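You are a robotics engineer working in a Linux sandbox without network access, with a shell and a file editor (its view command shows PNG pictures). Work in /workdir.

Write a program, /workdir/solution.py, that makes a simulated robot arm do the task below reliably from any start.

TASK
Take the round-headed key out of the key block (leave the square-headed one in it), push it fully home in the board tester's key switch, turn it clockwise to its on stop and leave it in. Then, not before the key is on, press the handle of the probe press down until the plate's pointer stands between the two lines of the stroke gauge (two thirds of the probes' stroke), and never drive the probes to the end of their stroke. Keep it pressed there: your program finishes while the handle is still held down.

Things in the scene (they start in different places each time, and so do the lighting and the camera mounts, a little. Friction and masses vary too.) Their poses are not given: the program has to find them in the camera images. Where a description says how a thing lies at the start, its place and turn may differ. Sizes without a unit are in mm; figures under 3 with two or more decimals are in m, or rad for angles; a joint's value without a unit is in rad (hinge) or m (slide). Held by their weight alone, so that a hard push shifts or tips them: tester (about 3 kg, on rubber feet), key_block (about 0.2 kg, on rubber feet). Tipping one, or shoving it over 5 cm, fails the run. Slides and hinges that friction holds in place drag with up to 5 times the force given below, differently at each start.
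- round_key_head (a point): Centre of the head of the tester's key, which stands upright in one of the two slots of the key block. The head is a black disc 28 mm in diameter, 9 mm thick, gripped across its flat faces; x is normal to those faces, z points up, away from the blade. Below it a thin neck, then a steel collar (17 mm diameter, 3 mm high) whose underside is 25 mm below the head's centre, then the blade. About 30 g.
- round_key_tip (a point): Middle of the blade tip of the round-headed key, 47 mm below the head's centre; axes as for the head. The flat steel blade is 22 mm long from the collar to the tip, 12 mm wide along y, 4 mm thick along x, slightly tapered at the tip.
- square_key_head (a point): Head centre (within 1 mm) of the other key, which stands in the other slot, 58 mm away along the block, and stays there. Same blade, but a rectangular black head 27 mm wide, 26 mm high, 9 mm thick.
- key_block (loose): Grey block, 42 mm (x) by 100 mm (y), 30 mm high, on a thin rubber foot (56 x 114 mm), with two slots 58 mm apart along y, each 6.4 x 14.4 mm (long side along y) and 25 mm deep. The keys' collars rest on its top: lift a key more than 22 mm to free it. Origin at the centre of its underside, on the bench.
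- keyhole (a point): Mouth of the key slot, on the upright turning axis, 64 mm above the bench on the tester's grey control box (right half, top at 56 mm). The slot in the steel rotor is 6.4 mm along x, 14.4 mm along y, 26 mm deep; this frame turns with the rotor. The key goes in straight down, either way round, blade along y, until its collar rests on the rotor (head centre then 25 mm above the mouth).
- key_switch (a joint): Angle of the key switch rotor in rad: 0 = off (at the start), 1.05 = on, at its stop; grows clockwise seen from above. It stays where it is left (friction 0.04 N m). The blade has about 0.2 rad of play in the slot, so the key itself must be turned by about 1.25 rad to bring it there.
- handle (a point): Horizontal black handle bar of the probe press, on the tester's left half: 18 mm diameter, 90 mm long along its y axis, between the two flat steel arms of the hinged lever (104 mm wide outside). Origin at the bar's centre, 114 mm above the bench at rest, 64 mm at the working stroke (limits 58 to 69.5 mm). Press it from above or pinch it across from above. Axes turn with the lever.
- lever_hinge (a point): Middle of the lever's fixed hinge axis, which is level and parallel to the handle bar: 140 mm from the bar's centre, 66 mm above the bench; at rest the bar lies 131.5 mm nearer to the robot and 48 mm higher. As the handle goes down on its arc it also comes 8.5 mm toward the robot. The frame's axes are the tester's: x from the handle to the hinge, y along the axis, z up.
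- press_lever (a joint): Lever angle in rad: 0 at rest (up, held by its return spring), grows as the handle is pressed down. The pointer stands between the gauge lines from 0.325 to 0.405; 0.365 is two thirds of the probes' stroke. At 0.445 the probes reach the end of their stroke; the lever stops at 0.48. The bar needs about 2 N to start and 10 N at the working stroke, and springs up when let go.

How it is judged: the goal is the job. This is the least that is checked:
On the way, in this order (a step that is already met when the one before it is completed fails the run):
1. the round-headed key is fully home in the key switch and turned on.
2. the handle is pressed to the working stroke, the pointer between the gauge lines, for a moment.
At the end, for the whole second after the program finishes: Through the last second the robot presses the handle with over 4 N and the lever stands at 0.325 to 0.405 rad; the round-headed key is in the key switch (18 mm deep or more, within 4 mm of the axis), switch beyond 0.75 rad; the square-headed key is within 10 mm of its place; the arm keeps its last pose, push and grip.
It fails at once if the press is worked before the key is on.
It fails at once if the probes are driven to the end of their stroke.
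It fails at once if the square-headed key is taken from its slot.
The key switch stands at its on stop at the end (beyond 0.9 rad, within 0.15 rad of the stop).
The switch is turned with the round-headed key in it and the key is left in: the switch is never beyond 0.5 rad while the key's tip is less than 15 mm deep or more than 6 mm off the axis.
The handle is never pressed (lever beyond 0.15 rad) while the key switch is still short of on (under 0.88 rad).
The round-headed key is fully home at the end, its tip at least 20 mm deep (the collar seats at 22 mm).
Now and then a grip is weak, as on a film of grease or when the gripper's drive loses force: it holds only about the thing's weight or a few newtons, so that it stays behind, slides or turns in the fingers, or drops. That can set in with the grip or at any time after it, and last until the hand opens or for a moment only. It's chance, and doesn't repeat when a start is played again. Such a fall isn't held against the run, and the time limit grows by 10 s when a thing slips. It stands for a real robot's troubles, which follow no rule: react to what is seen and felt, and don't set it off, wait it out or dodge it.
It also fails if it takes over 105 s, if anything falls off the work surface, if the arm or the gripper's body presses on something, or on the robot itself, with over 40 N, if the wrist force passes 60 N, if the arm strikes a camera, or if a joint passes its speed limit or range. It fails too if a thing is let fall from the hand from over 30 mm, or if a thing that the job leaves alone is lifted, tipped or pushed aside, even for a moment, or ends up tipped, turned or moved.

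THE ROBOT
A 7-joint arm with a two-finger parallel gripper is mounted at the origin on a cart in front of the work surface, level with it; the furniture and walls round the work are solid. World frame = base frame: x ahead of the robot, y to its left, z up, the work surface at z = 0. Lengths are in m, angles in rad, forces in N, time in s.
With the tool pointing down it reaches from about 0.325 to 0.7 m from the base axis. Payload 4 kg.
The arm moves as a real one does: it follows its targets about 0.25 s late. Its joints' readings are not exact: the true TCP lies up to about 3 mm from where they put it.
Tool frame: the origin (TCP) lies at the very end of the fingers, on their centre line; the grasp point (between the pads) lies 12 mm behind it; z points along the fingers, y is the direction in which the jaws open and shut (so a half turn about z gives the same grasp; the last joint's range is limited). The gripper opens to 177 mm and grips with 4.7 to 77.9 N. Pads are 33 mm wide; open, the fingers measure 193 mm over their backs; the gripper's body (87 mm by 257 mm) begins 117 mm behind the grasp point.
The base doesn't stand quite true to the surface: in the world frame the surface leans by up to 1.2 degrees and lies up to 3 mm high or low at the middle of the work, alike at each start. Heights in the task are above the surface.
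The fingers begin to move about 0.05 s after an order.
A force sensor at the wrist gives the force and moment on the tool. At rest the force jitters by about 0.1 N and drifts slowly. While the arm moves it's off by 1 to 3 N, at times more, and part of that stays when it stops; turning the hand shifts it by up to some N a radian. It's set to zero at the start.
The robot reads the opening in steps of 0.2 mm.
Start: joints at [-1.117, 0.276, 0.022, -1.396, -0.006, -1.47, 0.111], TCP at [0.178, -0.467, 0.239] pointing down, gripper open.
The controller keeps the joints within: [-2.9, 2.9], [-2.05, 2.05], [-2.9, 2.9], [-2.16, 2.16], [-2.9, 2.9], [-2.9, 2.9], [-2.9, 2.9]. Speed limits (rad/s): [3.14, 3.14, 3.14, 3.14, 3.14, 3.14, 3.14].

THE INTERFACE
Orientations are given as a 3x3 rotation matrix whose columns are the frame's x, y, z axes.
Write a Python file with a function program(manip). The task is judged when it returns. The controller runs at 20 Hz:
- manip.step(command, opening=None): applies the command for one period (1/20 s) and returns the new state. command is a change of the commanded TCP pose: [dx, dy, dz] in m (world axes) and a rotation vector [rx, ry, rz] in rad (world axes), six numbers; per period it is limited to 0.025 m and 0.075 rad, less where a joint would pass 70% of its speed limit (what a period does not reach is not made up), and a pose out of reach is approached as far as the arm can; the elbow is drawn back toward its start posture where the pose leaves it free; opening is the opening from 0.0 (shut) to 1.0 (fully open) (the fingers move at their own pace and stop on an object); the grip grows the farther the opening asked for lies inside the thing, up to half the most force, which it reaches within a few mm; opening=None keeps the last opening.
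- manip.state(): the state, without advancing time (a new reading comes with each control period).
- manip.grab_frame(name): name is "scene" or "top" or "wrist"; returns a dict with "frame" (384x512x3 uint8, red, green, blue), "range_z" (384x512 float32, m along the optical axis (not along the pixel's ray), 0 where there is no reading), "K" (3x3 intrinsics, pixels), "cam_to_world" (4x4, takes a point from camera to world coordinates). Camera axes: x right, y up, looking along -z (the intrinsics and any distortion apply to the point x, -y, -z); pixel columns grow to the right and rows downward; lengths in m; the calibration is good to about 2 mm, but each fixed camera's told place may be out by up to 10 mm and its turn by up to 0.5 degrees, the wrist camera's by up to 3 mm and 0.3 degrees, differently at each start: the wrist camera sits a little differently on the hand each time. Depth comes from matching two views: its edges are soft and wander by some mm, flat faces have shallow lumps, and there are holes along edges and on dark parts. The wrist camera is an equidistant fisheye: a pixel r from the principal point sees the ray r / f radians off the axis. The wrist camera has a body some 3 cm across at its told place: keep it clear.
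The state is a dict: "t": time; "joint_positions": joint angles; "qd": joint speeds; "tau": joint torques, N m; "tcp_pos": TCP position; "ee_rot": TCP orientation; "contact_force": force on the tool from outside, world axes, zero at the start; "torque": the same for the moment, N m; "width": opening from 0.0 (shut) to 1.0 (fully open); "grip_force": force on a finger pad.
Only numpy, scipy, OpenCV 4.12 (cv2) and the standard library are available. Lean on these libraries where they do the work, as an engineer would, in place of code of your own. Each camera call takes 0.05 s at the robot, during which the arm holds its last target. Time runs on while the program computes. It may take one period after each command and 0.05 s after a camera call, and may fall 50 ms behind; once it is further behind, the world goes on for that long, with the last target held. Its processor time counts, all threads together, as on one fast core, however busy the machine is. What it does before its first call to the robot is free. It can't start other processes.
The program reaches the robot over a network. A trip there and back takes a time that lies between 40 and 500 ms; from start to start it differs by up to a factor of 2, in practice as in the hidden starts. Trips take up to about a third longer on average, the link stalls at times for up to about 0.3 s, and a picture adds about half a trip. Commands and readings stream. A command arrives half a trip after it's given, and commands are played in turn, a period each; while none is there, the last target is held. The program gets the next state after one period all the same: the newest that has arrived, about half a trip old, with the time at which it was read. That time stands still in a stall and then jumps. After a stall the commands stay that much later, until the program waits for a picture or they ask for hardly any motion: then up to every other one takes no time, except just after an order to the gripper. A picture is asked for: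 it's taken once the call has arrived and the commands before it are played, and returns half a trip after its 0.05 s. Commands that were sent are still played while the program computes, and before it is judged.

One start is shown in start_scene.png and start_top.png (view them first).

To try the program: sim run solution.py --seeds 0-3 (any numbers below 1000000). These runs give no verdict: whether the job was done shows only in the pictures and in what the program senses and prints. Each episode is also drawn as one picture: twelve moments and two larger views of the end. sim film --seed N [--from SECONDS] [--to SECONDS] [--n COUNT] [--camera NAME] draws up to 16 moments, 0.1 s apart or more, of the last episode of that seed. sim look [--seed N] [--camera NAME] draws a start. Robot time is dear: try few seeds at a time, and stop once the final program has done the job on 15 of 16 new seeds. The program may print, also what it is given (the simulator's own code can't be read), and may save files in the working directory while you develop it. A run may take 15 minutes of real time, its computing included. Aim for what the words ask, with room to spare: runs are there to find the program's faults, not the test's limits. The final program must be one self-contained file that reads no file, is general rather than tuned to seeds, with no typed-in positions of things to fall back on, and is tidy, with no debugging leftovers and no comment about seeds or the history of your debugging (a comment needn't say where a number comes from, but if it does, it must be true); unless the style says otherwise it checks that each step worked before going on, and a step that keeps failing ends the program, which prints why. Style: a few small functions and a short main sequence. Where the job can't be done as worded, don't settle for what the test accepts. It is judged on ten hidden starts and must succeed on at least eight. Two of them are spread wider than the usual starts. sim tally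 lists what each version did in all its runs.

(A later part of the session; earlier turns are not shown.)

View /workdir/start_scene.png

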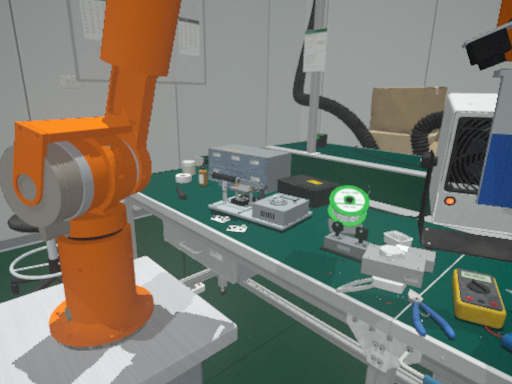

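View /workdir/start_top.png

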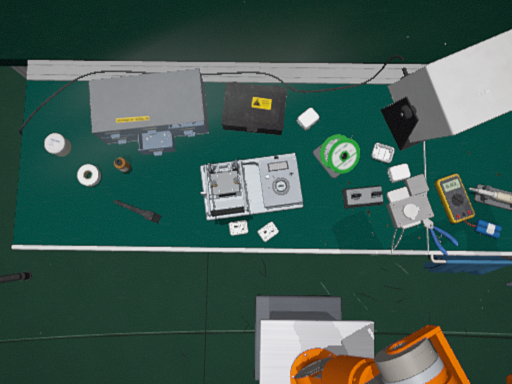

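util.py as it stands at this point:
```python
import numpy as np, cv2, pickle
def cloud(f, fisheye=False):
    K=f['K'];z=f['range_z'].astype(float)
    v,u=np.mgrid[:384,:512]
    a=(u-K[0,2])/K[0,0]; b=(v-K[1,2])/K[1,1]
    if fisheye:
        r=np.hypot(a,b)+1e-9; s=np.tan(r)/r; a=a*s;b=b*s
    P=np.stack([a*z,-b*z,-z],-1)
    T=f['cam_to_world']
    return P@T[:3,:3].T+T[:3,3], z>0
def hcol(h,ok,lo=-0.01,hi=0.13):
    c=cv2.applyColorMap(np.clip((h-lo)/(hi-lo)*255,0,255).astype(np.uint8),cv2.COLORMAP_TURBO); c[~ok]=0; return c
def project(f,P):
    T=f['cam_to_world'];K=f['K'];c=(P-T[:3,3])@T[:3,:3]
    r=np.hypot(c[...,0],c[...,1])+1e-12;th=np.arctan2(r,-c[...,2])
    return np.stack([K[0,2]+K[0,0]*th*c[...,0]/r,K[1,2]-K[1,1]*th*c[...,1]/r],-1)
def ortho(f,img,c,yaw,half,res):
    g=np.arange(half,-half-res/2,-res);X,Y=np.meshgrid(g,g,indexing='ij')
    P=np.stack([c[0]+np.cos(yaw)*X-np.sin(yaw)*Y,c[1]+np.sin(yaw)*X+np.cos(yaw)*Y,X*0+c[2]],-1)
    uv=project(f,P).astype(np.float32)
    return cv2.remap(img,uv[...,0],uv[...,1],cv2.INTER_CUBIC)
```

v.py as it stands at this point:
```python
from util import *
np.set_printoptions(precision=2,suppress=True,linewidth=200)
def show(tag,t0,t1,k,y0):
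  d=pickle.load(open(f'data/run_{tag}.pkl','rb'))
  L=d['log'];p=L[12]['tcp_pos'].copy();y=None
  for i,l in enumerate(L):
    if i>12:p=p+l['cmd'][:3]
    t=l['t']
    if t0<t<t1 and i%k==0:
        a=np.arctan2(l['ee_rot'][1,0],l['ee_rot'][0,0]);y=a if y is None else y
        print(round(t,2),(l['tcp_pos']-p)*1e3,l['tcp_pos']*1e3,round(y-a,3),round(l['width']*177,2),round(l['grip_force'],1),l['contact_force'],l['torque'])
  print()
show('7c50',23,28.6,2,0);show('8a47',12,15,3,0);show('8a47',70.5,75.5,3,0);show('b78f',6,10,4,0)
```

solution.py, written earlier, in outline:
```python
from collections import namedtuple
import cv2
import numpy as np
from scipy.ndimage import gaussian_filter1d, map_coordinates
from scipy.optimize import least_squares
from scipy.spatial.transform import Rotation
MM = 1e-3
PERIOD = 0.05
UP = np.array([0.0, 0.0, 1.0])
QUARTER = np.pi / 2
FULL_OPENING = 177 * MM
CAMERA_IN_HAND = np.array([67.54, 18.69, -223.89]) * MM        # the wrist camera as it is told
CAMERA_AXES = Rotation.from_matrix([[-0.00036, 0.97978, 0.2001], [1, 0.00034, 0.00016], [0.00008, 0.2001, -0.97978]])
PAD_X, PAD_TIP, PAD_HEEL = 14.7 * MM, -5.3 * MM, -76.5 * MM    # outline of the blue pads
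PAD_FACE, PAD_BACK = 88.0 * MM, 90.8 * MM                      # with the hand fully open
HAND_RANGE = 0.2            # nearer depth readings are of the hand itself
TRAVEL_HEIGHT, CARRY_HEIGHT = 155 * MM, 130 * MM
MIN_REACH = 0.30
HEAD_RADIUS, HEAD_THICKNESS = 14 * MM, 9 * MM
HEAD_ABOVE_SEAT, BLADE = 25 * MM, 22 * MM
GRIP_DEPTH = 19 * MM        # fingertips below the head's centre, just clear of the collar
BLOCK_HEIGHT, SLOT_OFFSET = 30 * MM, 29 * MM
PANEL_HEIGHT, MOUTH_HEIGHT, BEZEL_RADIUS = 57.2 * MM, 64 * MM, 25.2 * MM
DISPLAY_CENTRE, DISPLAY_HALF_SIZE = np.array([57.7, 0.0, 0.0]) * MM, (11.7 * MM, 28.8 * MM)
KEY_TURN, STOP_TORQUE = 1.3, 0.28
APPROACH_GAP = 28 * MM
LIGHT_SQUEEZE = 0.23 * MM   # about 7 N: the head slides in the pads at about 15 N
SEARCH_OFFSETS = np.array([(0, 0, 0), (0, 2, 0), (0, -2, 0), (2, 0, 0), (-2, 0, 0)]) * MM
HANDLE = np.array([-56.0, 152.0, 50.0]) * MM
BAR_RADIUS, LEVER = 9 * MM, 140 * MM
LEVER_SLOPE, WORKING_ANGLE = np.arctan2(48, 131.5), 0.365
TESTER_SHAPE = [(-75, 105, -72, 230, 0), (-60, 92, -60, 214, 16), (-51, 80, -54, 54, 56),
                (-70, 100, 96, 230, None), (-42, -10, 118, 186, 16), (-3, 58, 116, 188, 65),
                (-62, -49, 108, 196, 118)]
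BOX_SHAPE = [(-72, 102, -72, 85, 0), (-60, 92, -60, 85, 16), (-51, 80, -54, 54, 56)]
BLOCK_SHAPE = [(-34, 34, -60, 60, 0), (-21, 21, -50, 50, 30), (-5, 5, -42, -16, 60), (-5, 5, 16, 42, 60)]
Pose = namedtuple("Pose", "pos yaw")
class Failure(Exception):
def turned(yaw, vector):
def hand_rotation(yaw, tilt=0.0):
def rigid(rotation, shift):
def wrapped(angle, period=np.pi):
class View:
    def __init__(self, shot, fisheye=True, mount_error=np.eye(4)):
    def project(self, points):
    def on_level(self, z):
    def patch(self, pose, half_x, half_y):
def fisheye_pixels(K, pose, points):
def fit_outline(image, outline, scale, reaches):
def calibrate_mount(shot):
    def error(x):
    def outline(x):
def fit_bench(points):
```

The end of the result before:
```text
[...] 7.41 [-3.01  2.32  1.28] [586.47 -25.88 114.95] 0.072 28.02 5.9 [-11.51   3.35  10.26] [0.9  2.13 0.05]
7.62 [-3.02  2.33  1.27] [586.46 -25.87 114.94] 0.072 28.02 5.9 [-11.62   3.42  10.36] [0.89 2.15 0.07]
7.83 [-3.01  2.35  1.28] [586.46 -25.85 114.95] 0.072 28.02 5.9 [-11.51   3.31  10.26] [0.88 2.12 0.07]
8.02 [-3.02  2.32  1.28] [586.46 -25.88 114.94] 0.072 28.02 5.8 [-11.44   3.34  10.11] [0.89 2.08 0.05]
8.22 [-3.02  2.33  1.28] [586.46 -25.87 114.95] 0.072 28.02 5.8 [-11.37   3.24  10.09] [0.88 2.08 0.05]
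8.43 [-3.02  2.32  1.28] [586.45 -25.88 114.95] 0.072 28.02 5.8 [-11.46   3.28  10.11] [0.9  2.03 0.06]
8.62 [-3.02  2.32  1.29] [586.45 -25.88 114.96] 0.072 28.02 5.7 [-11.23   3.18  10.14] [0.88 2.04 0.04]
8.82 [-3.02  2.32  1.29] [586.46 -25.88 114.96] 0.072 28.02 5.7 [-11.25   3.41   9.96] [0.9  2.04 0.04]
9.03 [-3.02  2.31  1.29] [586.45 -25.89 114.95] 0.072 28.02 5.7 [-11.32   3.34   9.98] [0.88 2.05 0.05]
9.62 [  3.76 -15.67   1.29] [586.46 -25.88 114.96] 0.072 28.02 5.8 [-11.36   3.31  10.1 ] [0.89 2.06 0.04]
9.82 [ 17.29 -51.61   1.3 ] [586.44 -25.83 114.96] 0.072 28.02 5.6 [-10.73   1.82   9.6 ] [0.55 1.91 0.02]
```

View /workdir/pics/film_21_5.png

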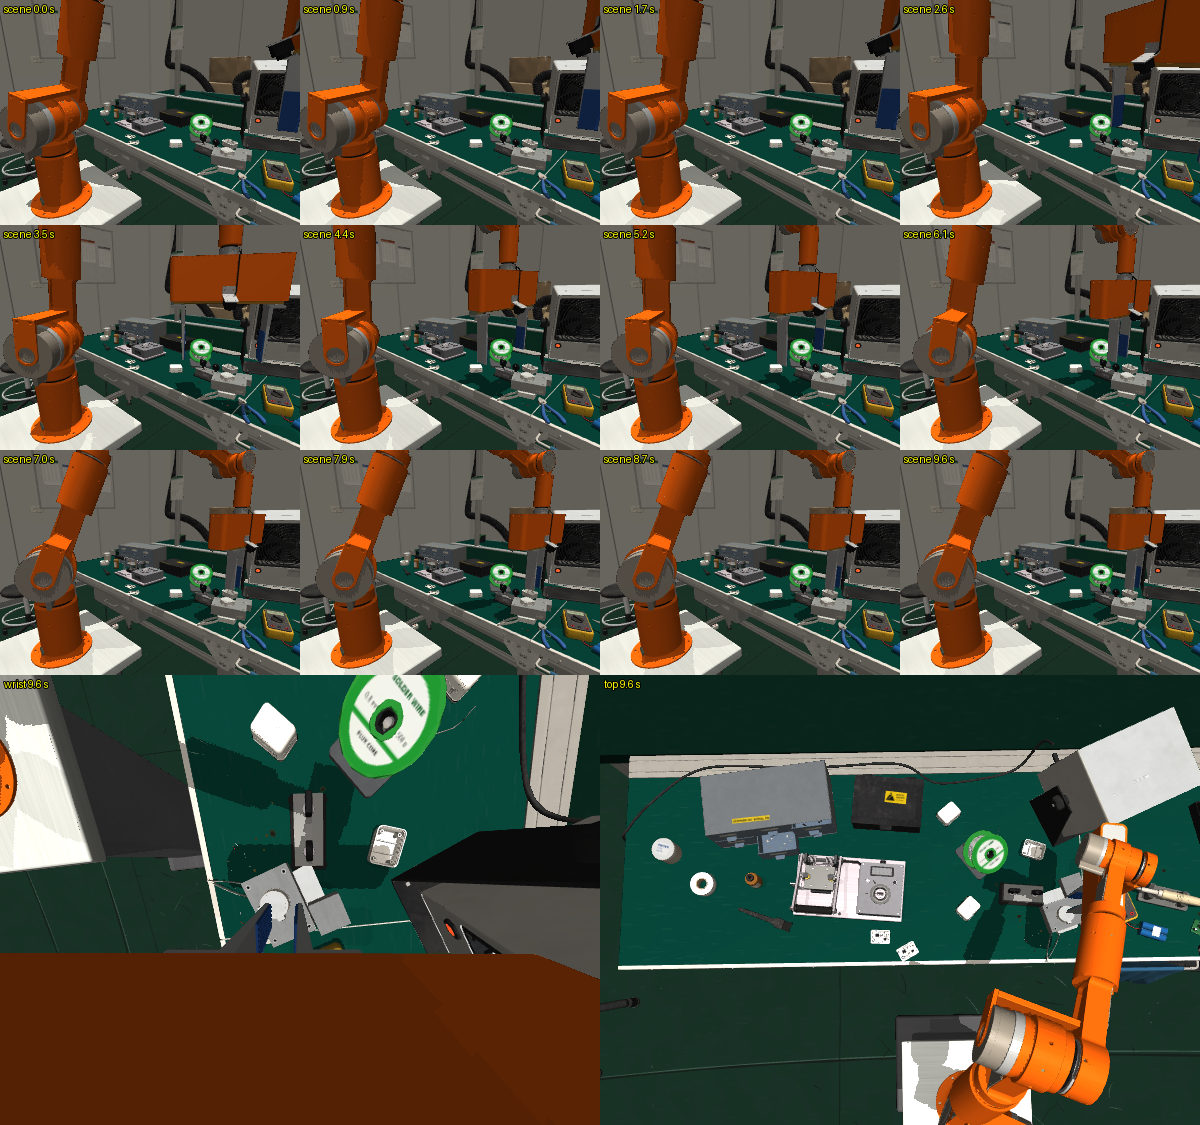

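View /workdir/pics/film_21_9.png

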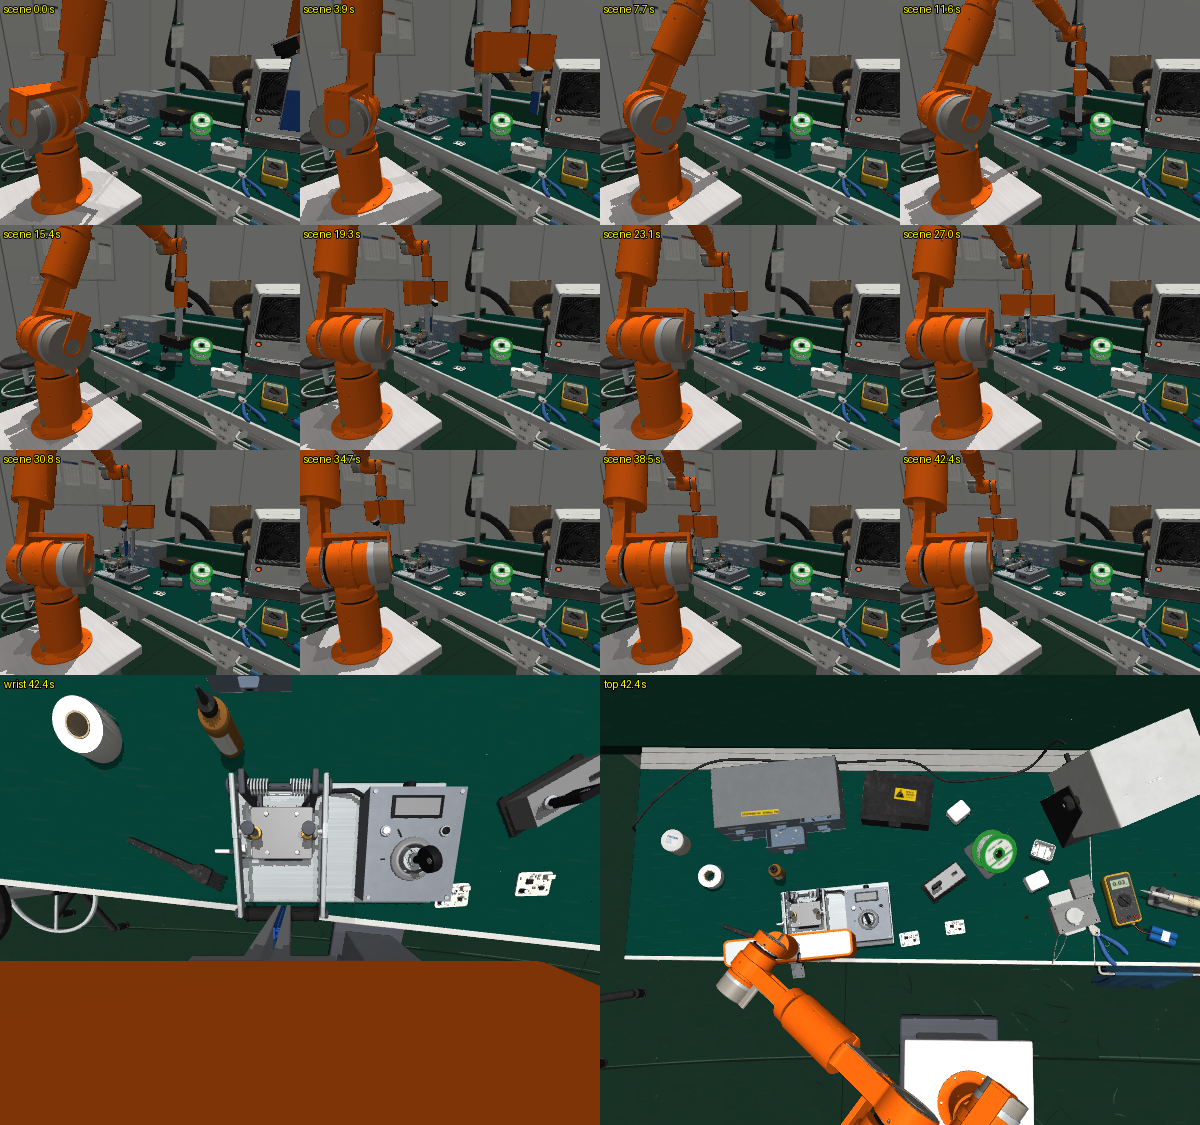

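```bash
cd /workdir; cat > v.py <<'E'
from util import *
import solution as S, glob
S.print=lambda *a:None
np.set_printoptions(precision=2,suppress=True,linewidth=200)
E=[];ims=[];ms=[]
for tag in '0a26 815f 7c50 ae1a 7c87 83dd 8a47 b78f 176b'.split():
    d=pickle.load(open(f'data/run_{tag}.pkl','rb'));sh=d['shots']
    t=S.find_in_overview(S.View(sh[0],fisheye=False),'t',S.TESTER_SHAPE,1.2,.08)
    m=S.calibrate_mount(sh[1]);o=4 if tag=='8a47' else 3
    v1=S.View(sh[o],mount_error=m);v2=S.View(sh[o+1],mount_error=m)
    k1=S.measure_keyhole(v1,t);k2=S.measure_keyhole(v2,t)
    R1=sh[o]['s']['ee_rot'][:2,:2];R2=sh[o+1]['s']['ee_rot'][:2,:2]
    e=np.linalg.solve(R2-R1,(k2.pos-k1.pos)[:2]);E.append(e*1e3)
    print(tag,(k2.pos-k1.pos)*1e3,round(k2.yaw-k1.yaw,3),'err in hand',e*1e3)
    ims.append(ortho(dict(K=v2.K,cam_to_world=v2.pose),sh[o+1]['frame'][...,::-1].copy(),k2.pos,k1.yaw,0.04,0.0002))
    L=d['log'];g=np.array([l['grip_force'] for l in L]);op=np.array([l['op'] for l in L])*177;tt=np.array([l['t'] for l in L]);w=np.array([l['width'] for l in L])*177
    weak=[round(tt[i],1) for i in range(25,len(L)) if op[i-22:i].max()<9 and g[i]<6 and w[i]>5]
    print('   weak',weak[:1],weak[-1:])
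    b=S.find_in_overview(S.View(sh[0],fisheye=False),'t',S.BLOCK_SHAPE,1.57,.1)
    v=S.View(sh[1],mount_error=m);b=S.refine_shape(v,'b',S.BLOCK_SHAPE,b);c=b.pos+[0,0,.0555]
    mk=np.zeros((384,512),bool)
    for sd in(-1,1):mk|=S.head_pixels(v,c+S.turned(b.yaw,[0,sd*.029,0]),.03)
    u,r=v.project(c[None])[0].astype(int);im=sh[1]['frame'][r-50:r+50,u-30:u+20,::-1];i2=im.copy();i2[mk[r-50:r+50,u-30:u+20]]=(0,0,255)
    ms.append(cv2.resize(np.hstack([im,i2]),None,fx=4,fy=4,interpolation=0))
print(np.mean(E,0),np.std(E,0))
cv2.imwrite('pics/a.png',np.vstack([np.hstack(ims[i:i+3]) for i in(0,3,6)]))
cv2.imwrite('pics/b.png',np.vstack([np.hstack(ms[i:i+3]) for i in(0,3,6)]))
def show(tag,t0,t1,k):
  d=pickle.load(open(f'data/run_{tag}.pkl','rb'))
  L=d['log'];p=L[12]['tcp_pos'].copy();y=None
  for i,l in enumerate(L):
    if i>12:p=p+l['cmd'][:3]
    t=l['t']
    if t0<t<t1 and i%k==0:
        a=np.arctan2(l['ee_rot'][1,0],l['ee_rot'][0,0]);y=a if y is None else y
        print(round(t,2),(l['tcp_pos']-p)*1e3,round(y-a,3),round(l['width']*177,2),round(l['grip_force'],1),l['contact_force'],l['torque'])
  print()
show('ae1a',23,28.2,4);show('8a47',35,40.2,4)
E
python3 v.py
```

View /workdir/pics/a.png

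View /workdir/pics/b.png

```text
0a26 [-1.07  0.86 -0.36] -0.001 err in hand [-1.16 -0.26]
   weak [] []
815f [-0.67  1.04 -0.22] 0.0 err in hand [-1.04 -0.22]
   weak [] []
7c50 [-0.85  0.54 -0.18] 0.002 err in hand [-0.85  0.06]
   weak [np.float64(23.8)] [np.float64(24.3)]
ae1a [-1.97  1.41 -0.12] 0.002 err in hand [-1.96  0.38]
   weak [] []
7c87 [-0.85  0.93 -0.2 ] -0.0 err in hand [-1.05 -0.12]
   weak [] []
83dd [-1.13  0.91 -0.2 ] -0.001 err in hand [-1.17  0.08]
   weak [] []
8a47 [-0.96  0.64 -0.22] 0.002 err in hand [-0.98 -0.03]
   weak [np.float64(38.0)] [np.float64(74.8)]
b78f [-0.83  0.82 -0.29] -0.0 err in hand [-0.96 -0.23]
   weak [] []
176b [-0.35  0.88 -0.09] -0.002 err in hand [-0.73 -0.3 ]
   weak [] []
[-1.1  -0.07] [0.33 0.21]
23.12 [ 1.04  0.42 -1.15] 0.0 8.84 38.9 [ 1.47  0.5  12.5 ] [-0.02  0.28  0.03]
23.32 [ 0.99  0.41 -1.14] -0.0 8.84 38.9 [ 3.    1.23 11.02] [ 0.12 -0.07  0.04]
23.52 [ 0.99  0.39 -1.12] -0.0 8.84 38.9 [ 3.    1.14 10.16] [ 0.12 -0.07  0.06]
23.72 [ 0.83  0.34 -1.01] 0.043 8.84 38.9 [3.21 0.85 4.49] [ 0.11 -0.1   0.04]
23.92 [ 0.19  0.13 -1.02] 0.161 8.84 38.9 [3.18 0.07 3.58] [ 0.14 -0.    0.04]
24.12 [-0.39 -0.   -1.01] 0.295 8.84 38.9 [3.16 0.73 4.04] [ 0.1  -0.06  0.12]
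24.32 [-0.68  0.15 -1.02] 0.433 8.84 38.9 [2.79 0.67 4.06] [ 0.07 -0.07  0.13]
24.52 [-0.93  0.3  -1.02] 0.573 8.84 38.9 [2.28 0.58 3.63] [ 0.07 -0.06  0.12]
24.69 [-1.14  0.49 -1.02] 0.695 8.84 38.9 [2.84 1.17 3.63] [ 0.05 -0.08  0.11]
24.92 [-1.36  0.77 -1.02] 0.851 8.84 38.9 [ 1.99 -0.31  3.65] [ 0.03 -0.08  0.11]
25.12 [-1.53  1.02 -1.04] 0.991 8.84 38.9 [ 2.28 -0.06  3.88] [ 0.05 -0.03  0.11]
25.32 [-1.64  1.27 -1.04] 1.131 8.84 38.9 [1.42 0.04 3.67] [0.14 0.06 0.12]
25.51 [-1.7   1.5  -1.04] 1.242 8.84 38.9 [ 0.92 -0.26  4.15] [0.19 0.06 0.12]
25.71 [-1.68  1.57 -0.99] 1.305 8.84 38.9 [1.36 1.37 1.65] [0.45 0.13 0.1 ]
25.92 [-1.62  1.61 -0.99] 1.349 8.84 38.9 [0.31 2.27 3.68] [0.72 0.34 0.14]
26.11 [-1.45  1.65 -1.08] 1.38 8.84 38.9 [-1.79  3.25  9.63] [1.   0.89 0.19]
26.31 [-1.34  1.75 -1.05] 1.409 8.84 38.9 [-2.68  2.71  6.72] [0.86 1.08 0.24]
26.52 [-1.2   1.86 -0.99] 1.44 8.84 38.9 [-4.02  1.99  5.43] [0.72 1.28 0.28]
26.71 [-1.11  1.96 -0.97] 1.466 8.84 39.0 [-3.48  2.15  4.73] [0.63 1.34 0.34]
26.91 [-1.13  1.97 -0.96] 1.476 8.84 39.0 [-3.27  2.68  4.07] [0.73 1.16 0.36]
27.11 [-1.17  1.93 -0.95] 1.461 8.84 38.9 [-2.34  3.02  3.22] [0.84 0.9  0.28]
27.32 [-1.03  1.76 -0.89] 1.378 8.84 39.0 [-0.78  3.67  1.32] [1.06 0.64 0.15]
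27.52 [-0.91  1.65 -0.86] 1.32 8.84 39.0 [-0.97  3.84  0.65] [1.22 0.68 0.08]
27.72 [-0.93  1.58 -0.86] 1.305 8.84 39.0 [-0.59  3.82  0.41] [1.2  0.66 0.06]
27.92 [ 1.63 -3.74 -7.66] 1.307 26.51 0.0 [ 2.01 -1.25  0.25] [-0.09 -0.09  0.01]
28.12 [  0.57  -1.37 -32.8 ] 1.302 28.02 0.0 [ 1.71 -0.34 -0.21] [ 0.   -0.06  0.01]

35.08 [ 0.83  0.35 -1.3 ] 0.0 8.84 38.9 [ 1.19  2.71 13.98] [-0.18  0.58  0.  ]
35.26 [ 0.77  0.32 -1.26] -0.0 8.84 38.9 [ 3.27  3.7  11.77] [0.08 0.05 0.04]
35.47 [ 0.77  0.33 -1.21] 0.0 8.84 38.9 [3.32 3.71 9.41] [0.07 0.01 0.02]
35.65 [ 0.73  0.25 -1.09] 0.024 8.84 38.9 [2.96 3.06 3.89] [ 0.09 -0.01  0.01]
35.87 [ 0.45 -0.1  -1.1 ] 0.144 8.84 38.9 [3.68 2.63 3.27] [-0.    0.02 -0.  ]
36.06 [ 0.31 -0.16 -1.1 ] 0.273 8.84 38.9 [3.34 2.64 3.66] [-0.    0.01  0.08]
36.28 [ 0.17 -0.1  -1.1 ] 0.428 8.84 38.9 [3.9  2.24 3.96] [0.03 0.   0.19]
36.47 [ 0.02 -0.07 -1.11] 0.556 8.84 38.9 [3.54 2.86 3.29] [0.03 0.01 0.16]
36.67 [-0.14 -0.02 -1.11] 0.695 8.84 38.9 [3.24 1.5  3.89] [0.02 0.01 0.17]
36.88 [-0.3   0.07 -1.12] 0.841 8.84 38.9 [2.93 1.68 3.66] [ 0.03 -0.01  0.15]
37.07 [-0.42  0.14 -1.13] 0.975 8.84 38.9 [4.06 0.9  3.98] [0.01 0.01 0.17]
37.27 [-0.54  0.27 -1.13] 1.115 8.84 38.9 [3.3  0.56 3.77] [0.01 0.   0.16]
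37.48 [-0.62  0.39 -1.12] 1.24 8.84 38.9 [3.69 0.67 3.54] [-0.04 -0.04  0.15]
37.67 [-0.66  0.45 -1.1 ] 1.303 8.84 38.9 [3.24 1.2  1.76] [ 0.   -0.08  0.16]
37.86 [-0.81  0.55 -1.47] 1.344 9.27 6.2 [3.58 0.46 0.48] [ 0.06 -0.02  0.11]
38.08 [-0.86  0.57 -1.99] 1.379 10.13 5.9 [3.19 0.85 0.84] [0.02 0.02 0.1 ]
38.27 [-0.48  0.72 -0.97] 1.41 10.78 5.9 [ 2.97  0.69 -0.39] [0.06 0.02 0.09]
38.48 [0.33 0.86 0.41] 1.441 11.64 5.9 [ 2.76  0.96 -0.56] [0.16 0.09 0.12]
38.67 [0.55 0.8  0.56] 1.469 12.28 5.9 [2.93 1.53 0.52] [0.26 0.09 0.13]
38.88 [0.13 0.58 0.35] 1.48 12.5 5.9 [3.31 1.85 0.14] [ 0.44 -0.02  0.13]
39.08 [-0.2   0.43  0.1 ] 1.466 12.07 5.9 [3.18 2.51 0.69] [0.47 0.03 0.11]
39.27 [-0.41  0.34 -0.07] 1.387 10.34 5.9 [2.73 2.52 0.68] [0.52 0.11 0.11]
39.44 [-0.47  0.32 -0.11] 1.33 9.27 5.9 [ 3.02  2.35 -0.53] [0.55 0.15 0.11]
39.65 [-0.42  0.32 -3.76] 1.307 9.05 5.9 [ 2.21  2.76 -0.27] [0.64 0.25 0.09]
39.8 [  0.18  -1.63 -25.65] 1.304 18.53 0.0 [2.74 0.66 0.03] [ 0.01 -0.01 -0.02]
40.08 [  0.57  -1.66 -55.01] 1.303 28.02 0.0 [ 4.04  0.69 -0.13] [ 0.02 -0.01 -0.03]
```

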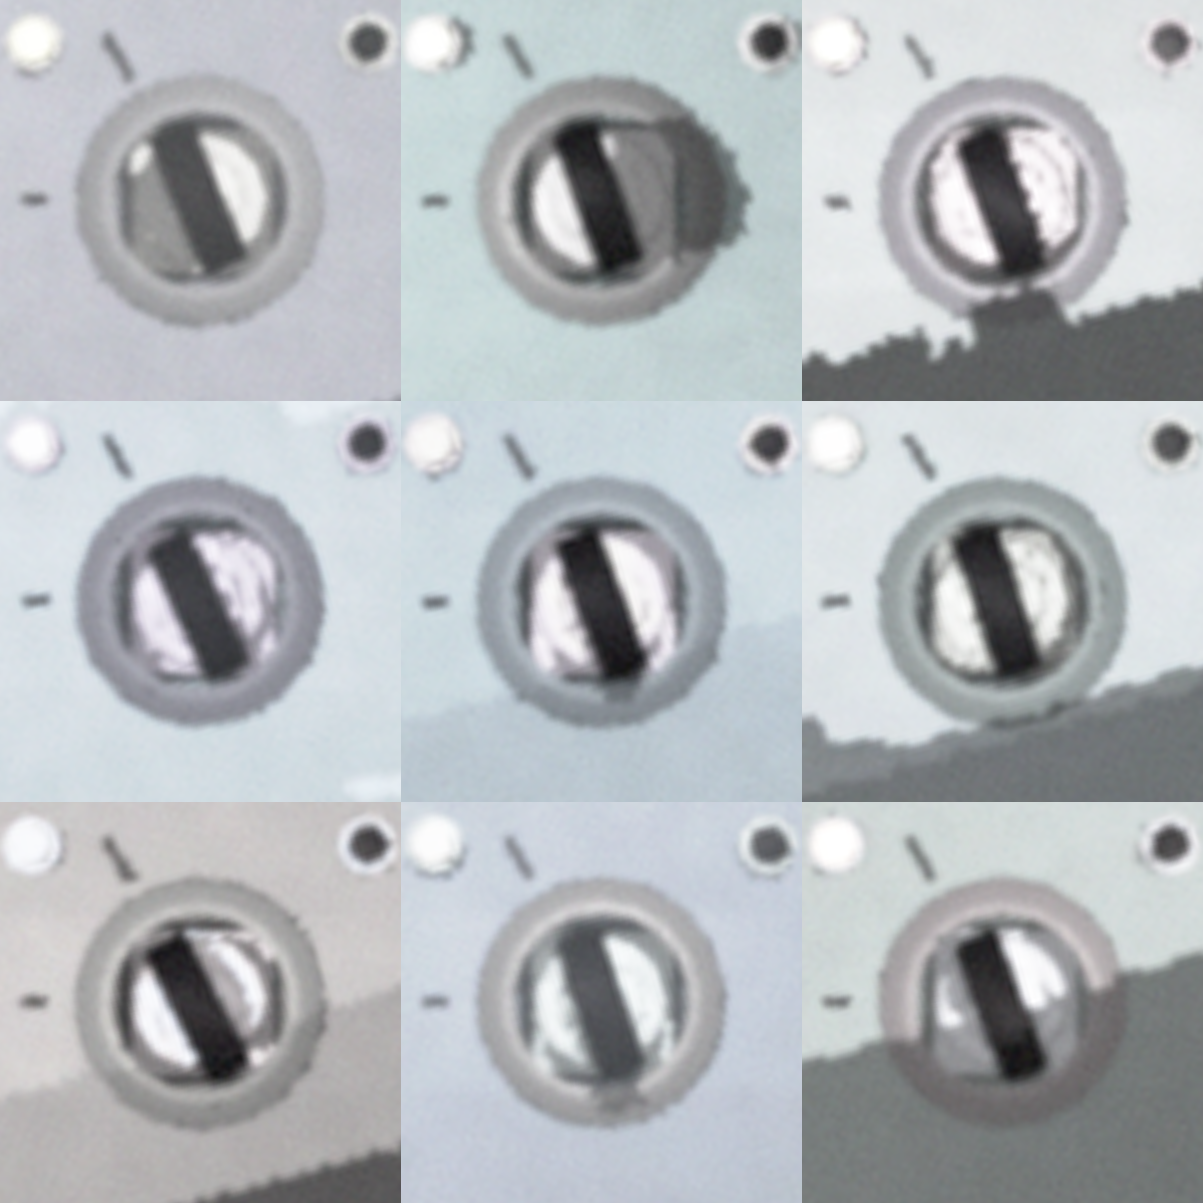

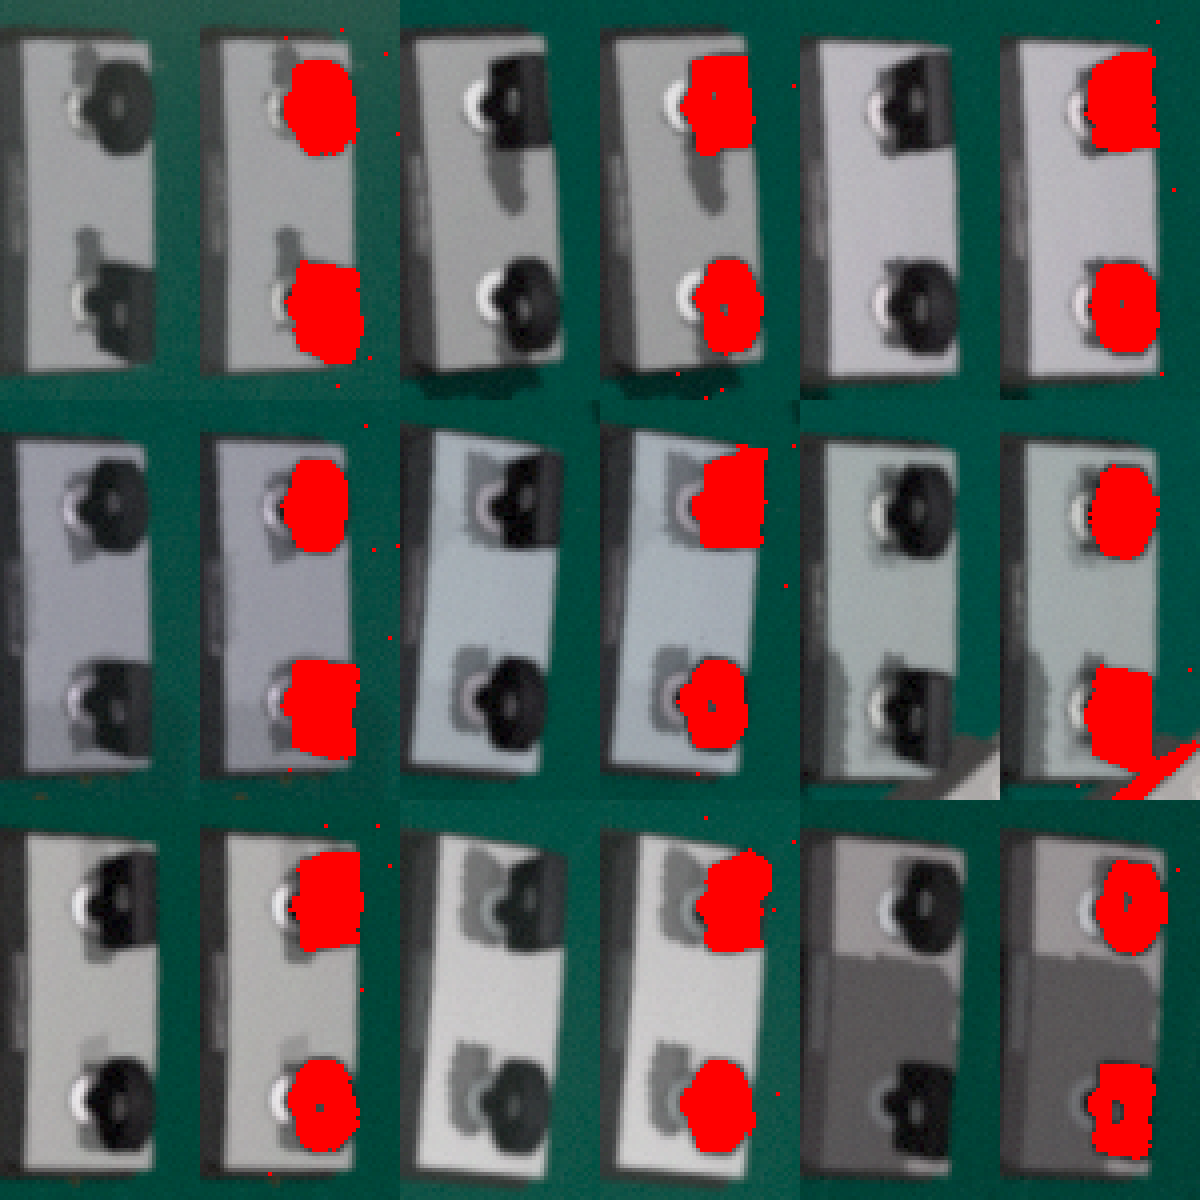

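```bash
cd /workdir; cat > grab1.py <<'E'
import numpy as np, pickle
def program(manip):
    f=manip.grab_frame('top')
    pickle.dump(f,open('data/top_%04x.pkl'%(int(f['frame'].astype(np.int64).sum())%65536),'wb'))
E
sim run grab1.py --seeds 100-123 | tail -1
cat > v.py <<'E'
from util import *
import solution as S, glob
S.print=lambda *a:None
np.set_printoptions(precision=3,suppress=True,linewidth=200)
F=[pickle.load(open(f,'rb')) for f in sorted(glob.glob('data/top_*'))]+[pickle.load(open(f,'rb'))['shots'][0] for f in sorted(glob.glob('data/run_*'))]+[pickle.load(open('data/start6.pkl','rb'))['top']]
ims=[]
for f in F:
    v=S.View(f,fisheye=False)
    t,mt=S.find_shape(v.points,S.TESTER_SHAPE,np.array([.5,0]),(.2,.42),.004,np.arange(-1.2,1.2,.08))
    b,mb=S.find_shape(v.points,S.BLOCK_SHAPE,np.array([.5,0]),(.2,.42),.004,np.arange(-1.57,1.57,.1))
    P=v.points-[0,0,b.pos[2]]
    far=P[np.linalg.norm(P[:,:2]-b.pos[:2],axis=1)>0.06];b2,mb2=S.find_shape(far,S.BLOCK_SHAPE,np.array([.5,0]),(.2,.42),.004,np.arange(-1.57,1.57,.1))
    tall=P[P[:,2]>0.16];cl=[]
    for sd in(-1,1):
        l=np.abs(S.turned(-b.yaw,tall-b.pos-S.turned(b.yaw,[0,sd*.029,0]))[:,:2])-[.129,.044]
        cl.append(np.sort(np.linalg.norm(np.maximum(l,0),axis=1))[3])
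    sp=P[np.linalg.norm(P[:,:2]-[.62,-.08],axis=1)<0.08]
    print(np.r_[t.pos[:2],t.yaw],round(mt*1e3,1),np.r_[b.pos[:2],b.yaw],round(mb*1e3,1),round(mb2*1e3,1),np.array(cl),round(np.percentile(sp[:,2],99.5),3))
    im=f['frame'][...,::-1].copy()
    for p in(t,b):
        c=(p.pos+[0,0,.05]-v.pose[:3,3])@v.pose[:3,:3];cv2.circle(im,(int(v.K[0,2]+v.K[0,0]*c[0]/-c[2]),int(v.K[1,2]-v.K[0,0]*c[1]/-c[2])),3,(0,0,255),-1)
    ims.append(im[90:250,130:430])
cv2.imwrite('pics/a.png',np.vstack([np.hstack(ims[i:i+4]) for i in range(0,24,4)]))
E
python3 v.py
```

View /workdir/pics/a.png

```text
24 run
[0.532 0.152 0.   ] 8.3 [ 0.492 -0.024  0.23 ] 7.7 15.8 [0.144 0.15 ] 0.112
[0.532 0.268 0.16 ] 10.4 [ 0.508 -0.156  0.33 ] 9.5 15.2 [0.034 0.079] 0.114
[ 0.444  0.28  -0.16 ] 9.6 [ 0.444 -0.116  0.03 ] 8.5 15.0 [0.1   0.104] 0.113
[ 0.512  0.096 -0.08 ] 9.3 [ 0.448 -0.156 -0.17 ] 7.7 15.7 [0.06  0.093] 0.112
[0.424 0.204 0.08 ] 8.6 [ 0.512  0.044 -0.07 ] 7.7 15.7 [0.173 0.222] 0.115
[ 0.508  0.2   -0.24 ] 9.4 [ 0.428 -0.056  0.03 ] 4.8 15.4 [0.086 0.086] 0.114
[0.524 0.152 0.   ] 9.6 [ 0.484 -0.048  0.23 ] 8.1 15.6 [0.125 0.146] 0.115
[0.464 0.184 0.   ] 9.2 [ 0.508 -0.128 -0.17 ] 7.8 15.5 [0.033 0.065] 0.115
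[ 0.416  0.252 -0.16 ] 8.4 [ 0.48  -0.076 -0.27 ] 6.6 14.9 [0.082 0.103] 0.113
[0.56  0.084 0.08 ] 9.2 [ 0.46  -0.016  0.93 ] 6.9 14.8 [0.161 0.116] 0.114
[0.476 0.132 0.   ] 9.7 [ 0.484 -0.024  0.13 ] 6.7 15.0 [0.139 0.161] 0.114
[0.44  0.164 0.   ] 10.0 [ 0.436 -0.14  -0.27 ] 9.0 14.6 [0.078 0.099] 0.114
[ 0.508  0.184 -0.16 ] 9.5 [ 0.46  -0.116 -0.67 ] 7.6 14.9 [0.091 0.091] 0.115
[ 0.496  0.124 -0.16 ] 9.5 [ 0.504 -0.132  0.03 ] 8.7 15.3 [0.034 0.07 ] 0.11
[ 0.5   0.24 -0.08] 8.9 [ 0.44  -0.096  0.03 ] 6.0 15.3 [0.088 0.088] 0.114
[ 0.528  0.128 -0.08 ] 9.4 [ 0.5   -0.096  0.63 ] 6.2 15.9 [0.127 0.137] 0.114
[0.496 0.124 0.08 ] 8.4 [ 0.48  -0.136 -0.67 ] 9.0 15.4 [0.055 0.056] 0.114
[0.472 0.132 0.   ] 9.1 [ 0.428 -0.136 -0.07 ] 7.7 16.1 [0.089 0.089] 0.115
[0.512 0.164 0.16 ] 8.9 [ 0.436 -0.104  0.33 ] 7.0 16.1 [0.107 0.082] 0.113
[0.444 0.188 0.08 ] 8.6 [ 0.428 -0.132  0.53 ] 7.3 15.5 [0.121 0.073] 0.111
[0.452 0.272 0.08 ] 9.3 [ 0.448 -0.024  0.23 ] 5.7 15.6 [0.121 0.121] 0.115
[ 0.464  0.088 -0.16 ] 9.0 [ 0.416 -0.12  -0.37 ] 7.3 15.4 [0.073 0.087] 0.111
[ 0.412  0.188 -0.08 ] 8.8 [ 0.468 -0.108 -0.07 ] 7.8 15.9 [0.074 0.105] 0.111
[0.532 0.224 0.16 ] 8.8 [0.428 0.04  0.53 ] 6.2 14.9 [0.123 0.121] 0.112
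[ 0.46   0.244 -0.16 ] 8.5 [ 0.424 -0.02   0.13 ] 6.4 15.2 [0.089 0.093] 0.112
[0.476 0.128 0.   ] 9.0 [ 0.448 -0.136 -0.27 ] 7.6 15.1 [0.075 0.102] 0.112
[ 0.5    0.172 -0.08 ] 9.2 [0.424 0.032 0.53 ] 5.3 14.9 [0.116 0.115] 0.113
[ 0.492  0.188 -0.16 ] 9.0 [ 0.5   0.   -0.47] 7.2 15.8 [0.132 0.152] 0.115
[ 0.516  0.22  -0.08 ] 9.6 [ 0.476 -0.148 -0.37 ] 13.2 15.7 [0.05  0.066] 0.115
[0.512 0.248 0.08 ] 10.6 [ 0.44  -0.124 -0.07 ] 7.1 15.4 [0.087 0.1  ] 0.109
[ 0.444  0.224 -0.16 ] 8.3 [ 0.444 -0.092 -0.27 ] 7.0 15.3 [0.092 0.11 ] 0.113
[0.456 0.26  0.08 ] 8.8 [0.564 0.06  0.73 ] 6.1 15.5 [0.204 0.228] 0.114
[0.532 0.224 0.16 ] 9.0 [0.428 0.04  0.53 ] 6.6 15.6 [0.122 0.121] 0.111
[ 0.512  0.208 -0.16 ] 10.3 [ 0.516 -0.156 -0.07 ] 9.9 15.5 [0.017 0.046] 0.112
```

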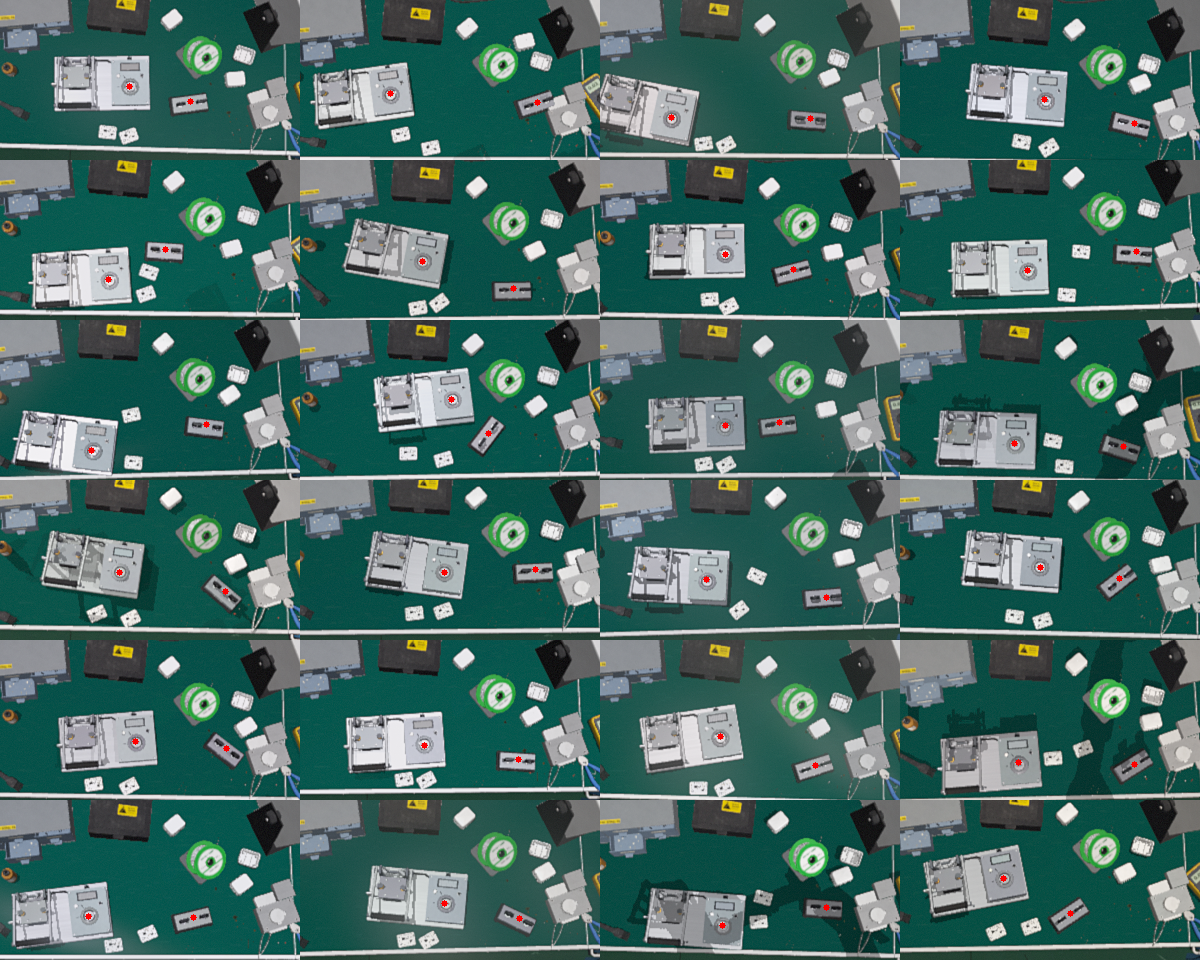

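```bash
cd /workdir; cat > v.py <<'E'
from util import *
import solution as S, glob
S.print=lambda *a:None
np.set_printoptions(precision=3,suppress=True,linewidth=200)
F=[pickle.load(open(f,'rb')) for f in sorted(glob.glob('data/top_*'))][:14]+[pickle.load(open(f,'rb'))['shots'][0] for f in sorted(glob.glob('data/run_*'))]+[pickle.load(open('data/start6.pkl','rb'))['top']]
V=[S.View(f,fisheye=False) for f in F]
for sh in ([(-34,34,-60,60,0),(-21,21,-50,50,30),(-5,5,-42,-16,60),(-5,5,16,42,60)],
           [(-32,32,-48,48,0),(-21,21,-50,50,30),(-5,5,-42,-16,60),(-5,5,16,42,60)],
           [(-30,30,-54,54,0),(-21,21,-50,50,30),(-6,6,-42,-16,62),(-6,6,16,42,62)],
           [(-30,30,-44,44,0),(-21,21,-50,50,30),(-6,6,-42,-16,62),(-6,6,16,42,62)]):
    o=[]
    for v in V:
        b,mb=S.find_shape(v.points,sh,np.array([.5,0]),(.2,.42),.004,np.arange(-1.57,1.57,.1))
        P=v.points;far=P[np.linalg.norm(P[:,:2]-b.pos[:2],axis=1)>0.06];b2,mb2=S.find_shape(far,sh,np.array([.5,0]),(.2,.42),.004,np.arange(-1.57,1.57,.1))
        o.append((mb,mb2))
    o=np.array(o)*1e3;print(np.sort(o[:,0]/o[:,1])[-5:],o.mean(0))
E
python3 v.py
cat > v2.py <<'E'
from util import *
import solution as S, glob
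S.print=lambda *a:None
np.set_printoptions(precision=3,suppress=True,linewidth=200)
def hp(view, centre, radius):
    near = np.linalg.norm(view.on_level(centre[2]) - centre, axis=2) < radius
    z=view.xyz[...,2]-centre[2]
    raised = view.valid & (z>-.005)&(z<.035)
    low = view.valid & (z<-.018)
    r,g,b=view.rgb.transpose(2,0,1)
    green = g-r>20
    black = view.shade < np.percentile(view.shade[near & raised&~green], 50) + TH
    return near & black & ~low & ~green
D=[]
for tag in '0a26 815f 7c50 ae1a 7c87 83dd 8a47 b78f 176b f74c'.split():
    sh=pickle.load(open(f'data/run_{tag}.pkl','rb'))['shots']
    if tag=='f74c':sh=[sh[0]]+sh[2:]
    m=S.calibrate_mount(sh[1]);b=S.find_in_overview(S.View(sh[0],fisheye=False),'t',S.BLOCK_SHAPE,1.57,.1)
    v=S.View(sh[1],mount_error=m);b=S.refine_shape(v,'b',S.BLOCK_SHAPE,b);c=b.pos+[0,0,.0555]
    H=[S.Pose(c+S.turned(b.yaw,[0,sd*.029,0]),b.yaw) for sd in(-1,1)];D.append((v,H))
    v2=S.View(sh[2],mount_error=m);o=[]
    for vv in(v,v2):
      for h in H:
        l=S.turned(-h.yaw,vv.points-h.pos);l=l[(abs(l[:,0])<.009)&(abs(l[:,1])<.02)&(l[:,2]>0)&(l[:,2]<.02)]
        t=l[l[:,2]>np.percentile(l[:,2],95)-.003];o.append(t[:,1].std()*1e3)
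    print(tag,np.array(o))
S.head_pixels=hp
for TH in(.45,.55,.7,.85):
    r=np.array([[S.roundness(v,h) for h in H] for v,H in D]);print(TH,r.max(1),r.min(1),np.ptp(r,axis=1).min(),r.argmax(1))
E
python3 v2.py; grep " bar " out.txt
```

```text
[0.567 0.619 0.621 0.64  0.85 ] [ 7.606 15.302]
[0.564 0.573 0.606 0.683 0.77 ] [ 7.461 14.394]
[0.565 0.598 0.614 0.648 0.829] [ 7.58  14.565]
[0.576 0.581 0.61  0.677 0.754] [ 7.331 14.023]
0a26 [6.535 4.098 4.877 4.588]
815f [4.135 6.669 4.57  7.228]
7c50 [4.613 6.961 4.387 7.15 ]
ae1a [6.792 4.497 5.11  4.299]
7c87 [3.671 7.34  4.661 6.894]
83dd [6.644 4.2   5.053 4.961]
8a47 [3.897 7.034 4.914 7.195]
b78f [4.899 7.037 4.63  7.156]
176b [7.01  3.31  5.568 4.685]
f74c [6.566 4.565 4.118 4.578]
0.45 [0.118 0.245 0.125 0.182 0.158 0.164 0.176 0.148 0.208 0.128] [0.051 0.069 0.063 0.049 0.068 0.001 0.039 0.09  0.138 0.047] 0.058391385 [1 0 0 1 0 1 0 0 1 1]
0.55 [0.109 0.209 0.112 0.162 0.148 0.15  0.158 0.137 0.184 0.115] [ 0.045  0.055  0.048  0.02   0.051 -0.014  0.038  0.082  0.113  0.028] 0.05484148 [1 0 0 1 0 1 0 0 1 1]
0.7 [0.09  0.187 0.098 0.155 0.121 0.135 0.142 0.114 0.155 0.108] [ 0.035  0.031  0.044  0.011  0.025 -0.022  0.011  0.067  0.081  0.026] 0.046815693 [1 0 0 1 0 1 0 0 1 1]
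0.85 [0.07  0.161 0.085 0.141 0.116 0.126 0.129 0.098 0.137 0.105] [ 0.013  0.03   0.018  0.001 -0.001 -0.025 -0.016  0.026  0.046  0.026] 0.056980297 [1 0 0 1 0 1 0 0 1 1]
    64.7 bar [-0.0001 -0.0002] 799 0.0005591728199290744
    69.7 bar [ 0.0025 -0.0006] 898 0.000503332486410075
    71.0 bar [ 0.0028 -0.0002] 927 0.0004900111524903626
    32.1 bar [-0.     -0.0001] 786 0.0005024384845697602
    37.0 bar [ 0.0023 -0.0006] 791 0.0005161716055576814
    38.4 bar [ 0.0026 -0.0005] 835 0.0004928241957856926
    80.3 bar [-0.0001 -0.0001] 741 0.0005891455737354022
    85.7 bar [ 0.0022 -0.0005] 873 0.0004999969838519382
    87.3 bar [ 0.0024 -0.0002] 730 0.0005308578160372075
    34.1 bar [ 0.0008 -0.0003] 771 0.0005409990534164279
    39.1 bar [0.0021 0.0004] 896 0.0005395383470606736
    40.5 bar [0.0026 0.0006] 902 0.0005071831219814645
```

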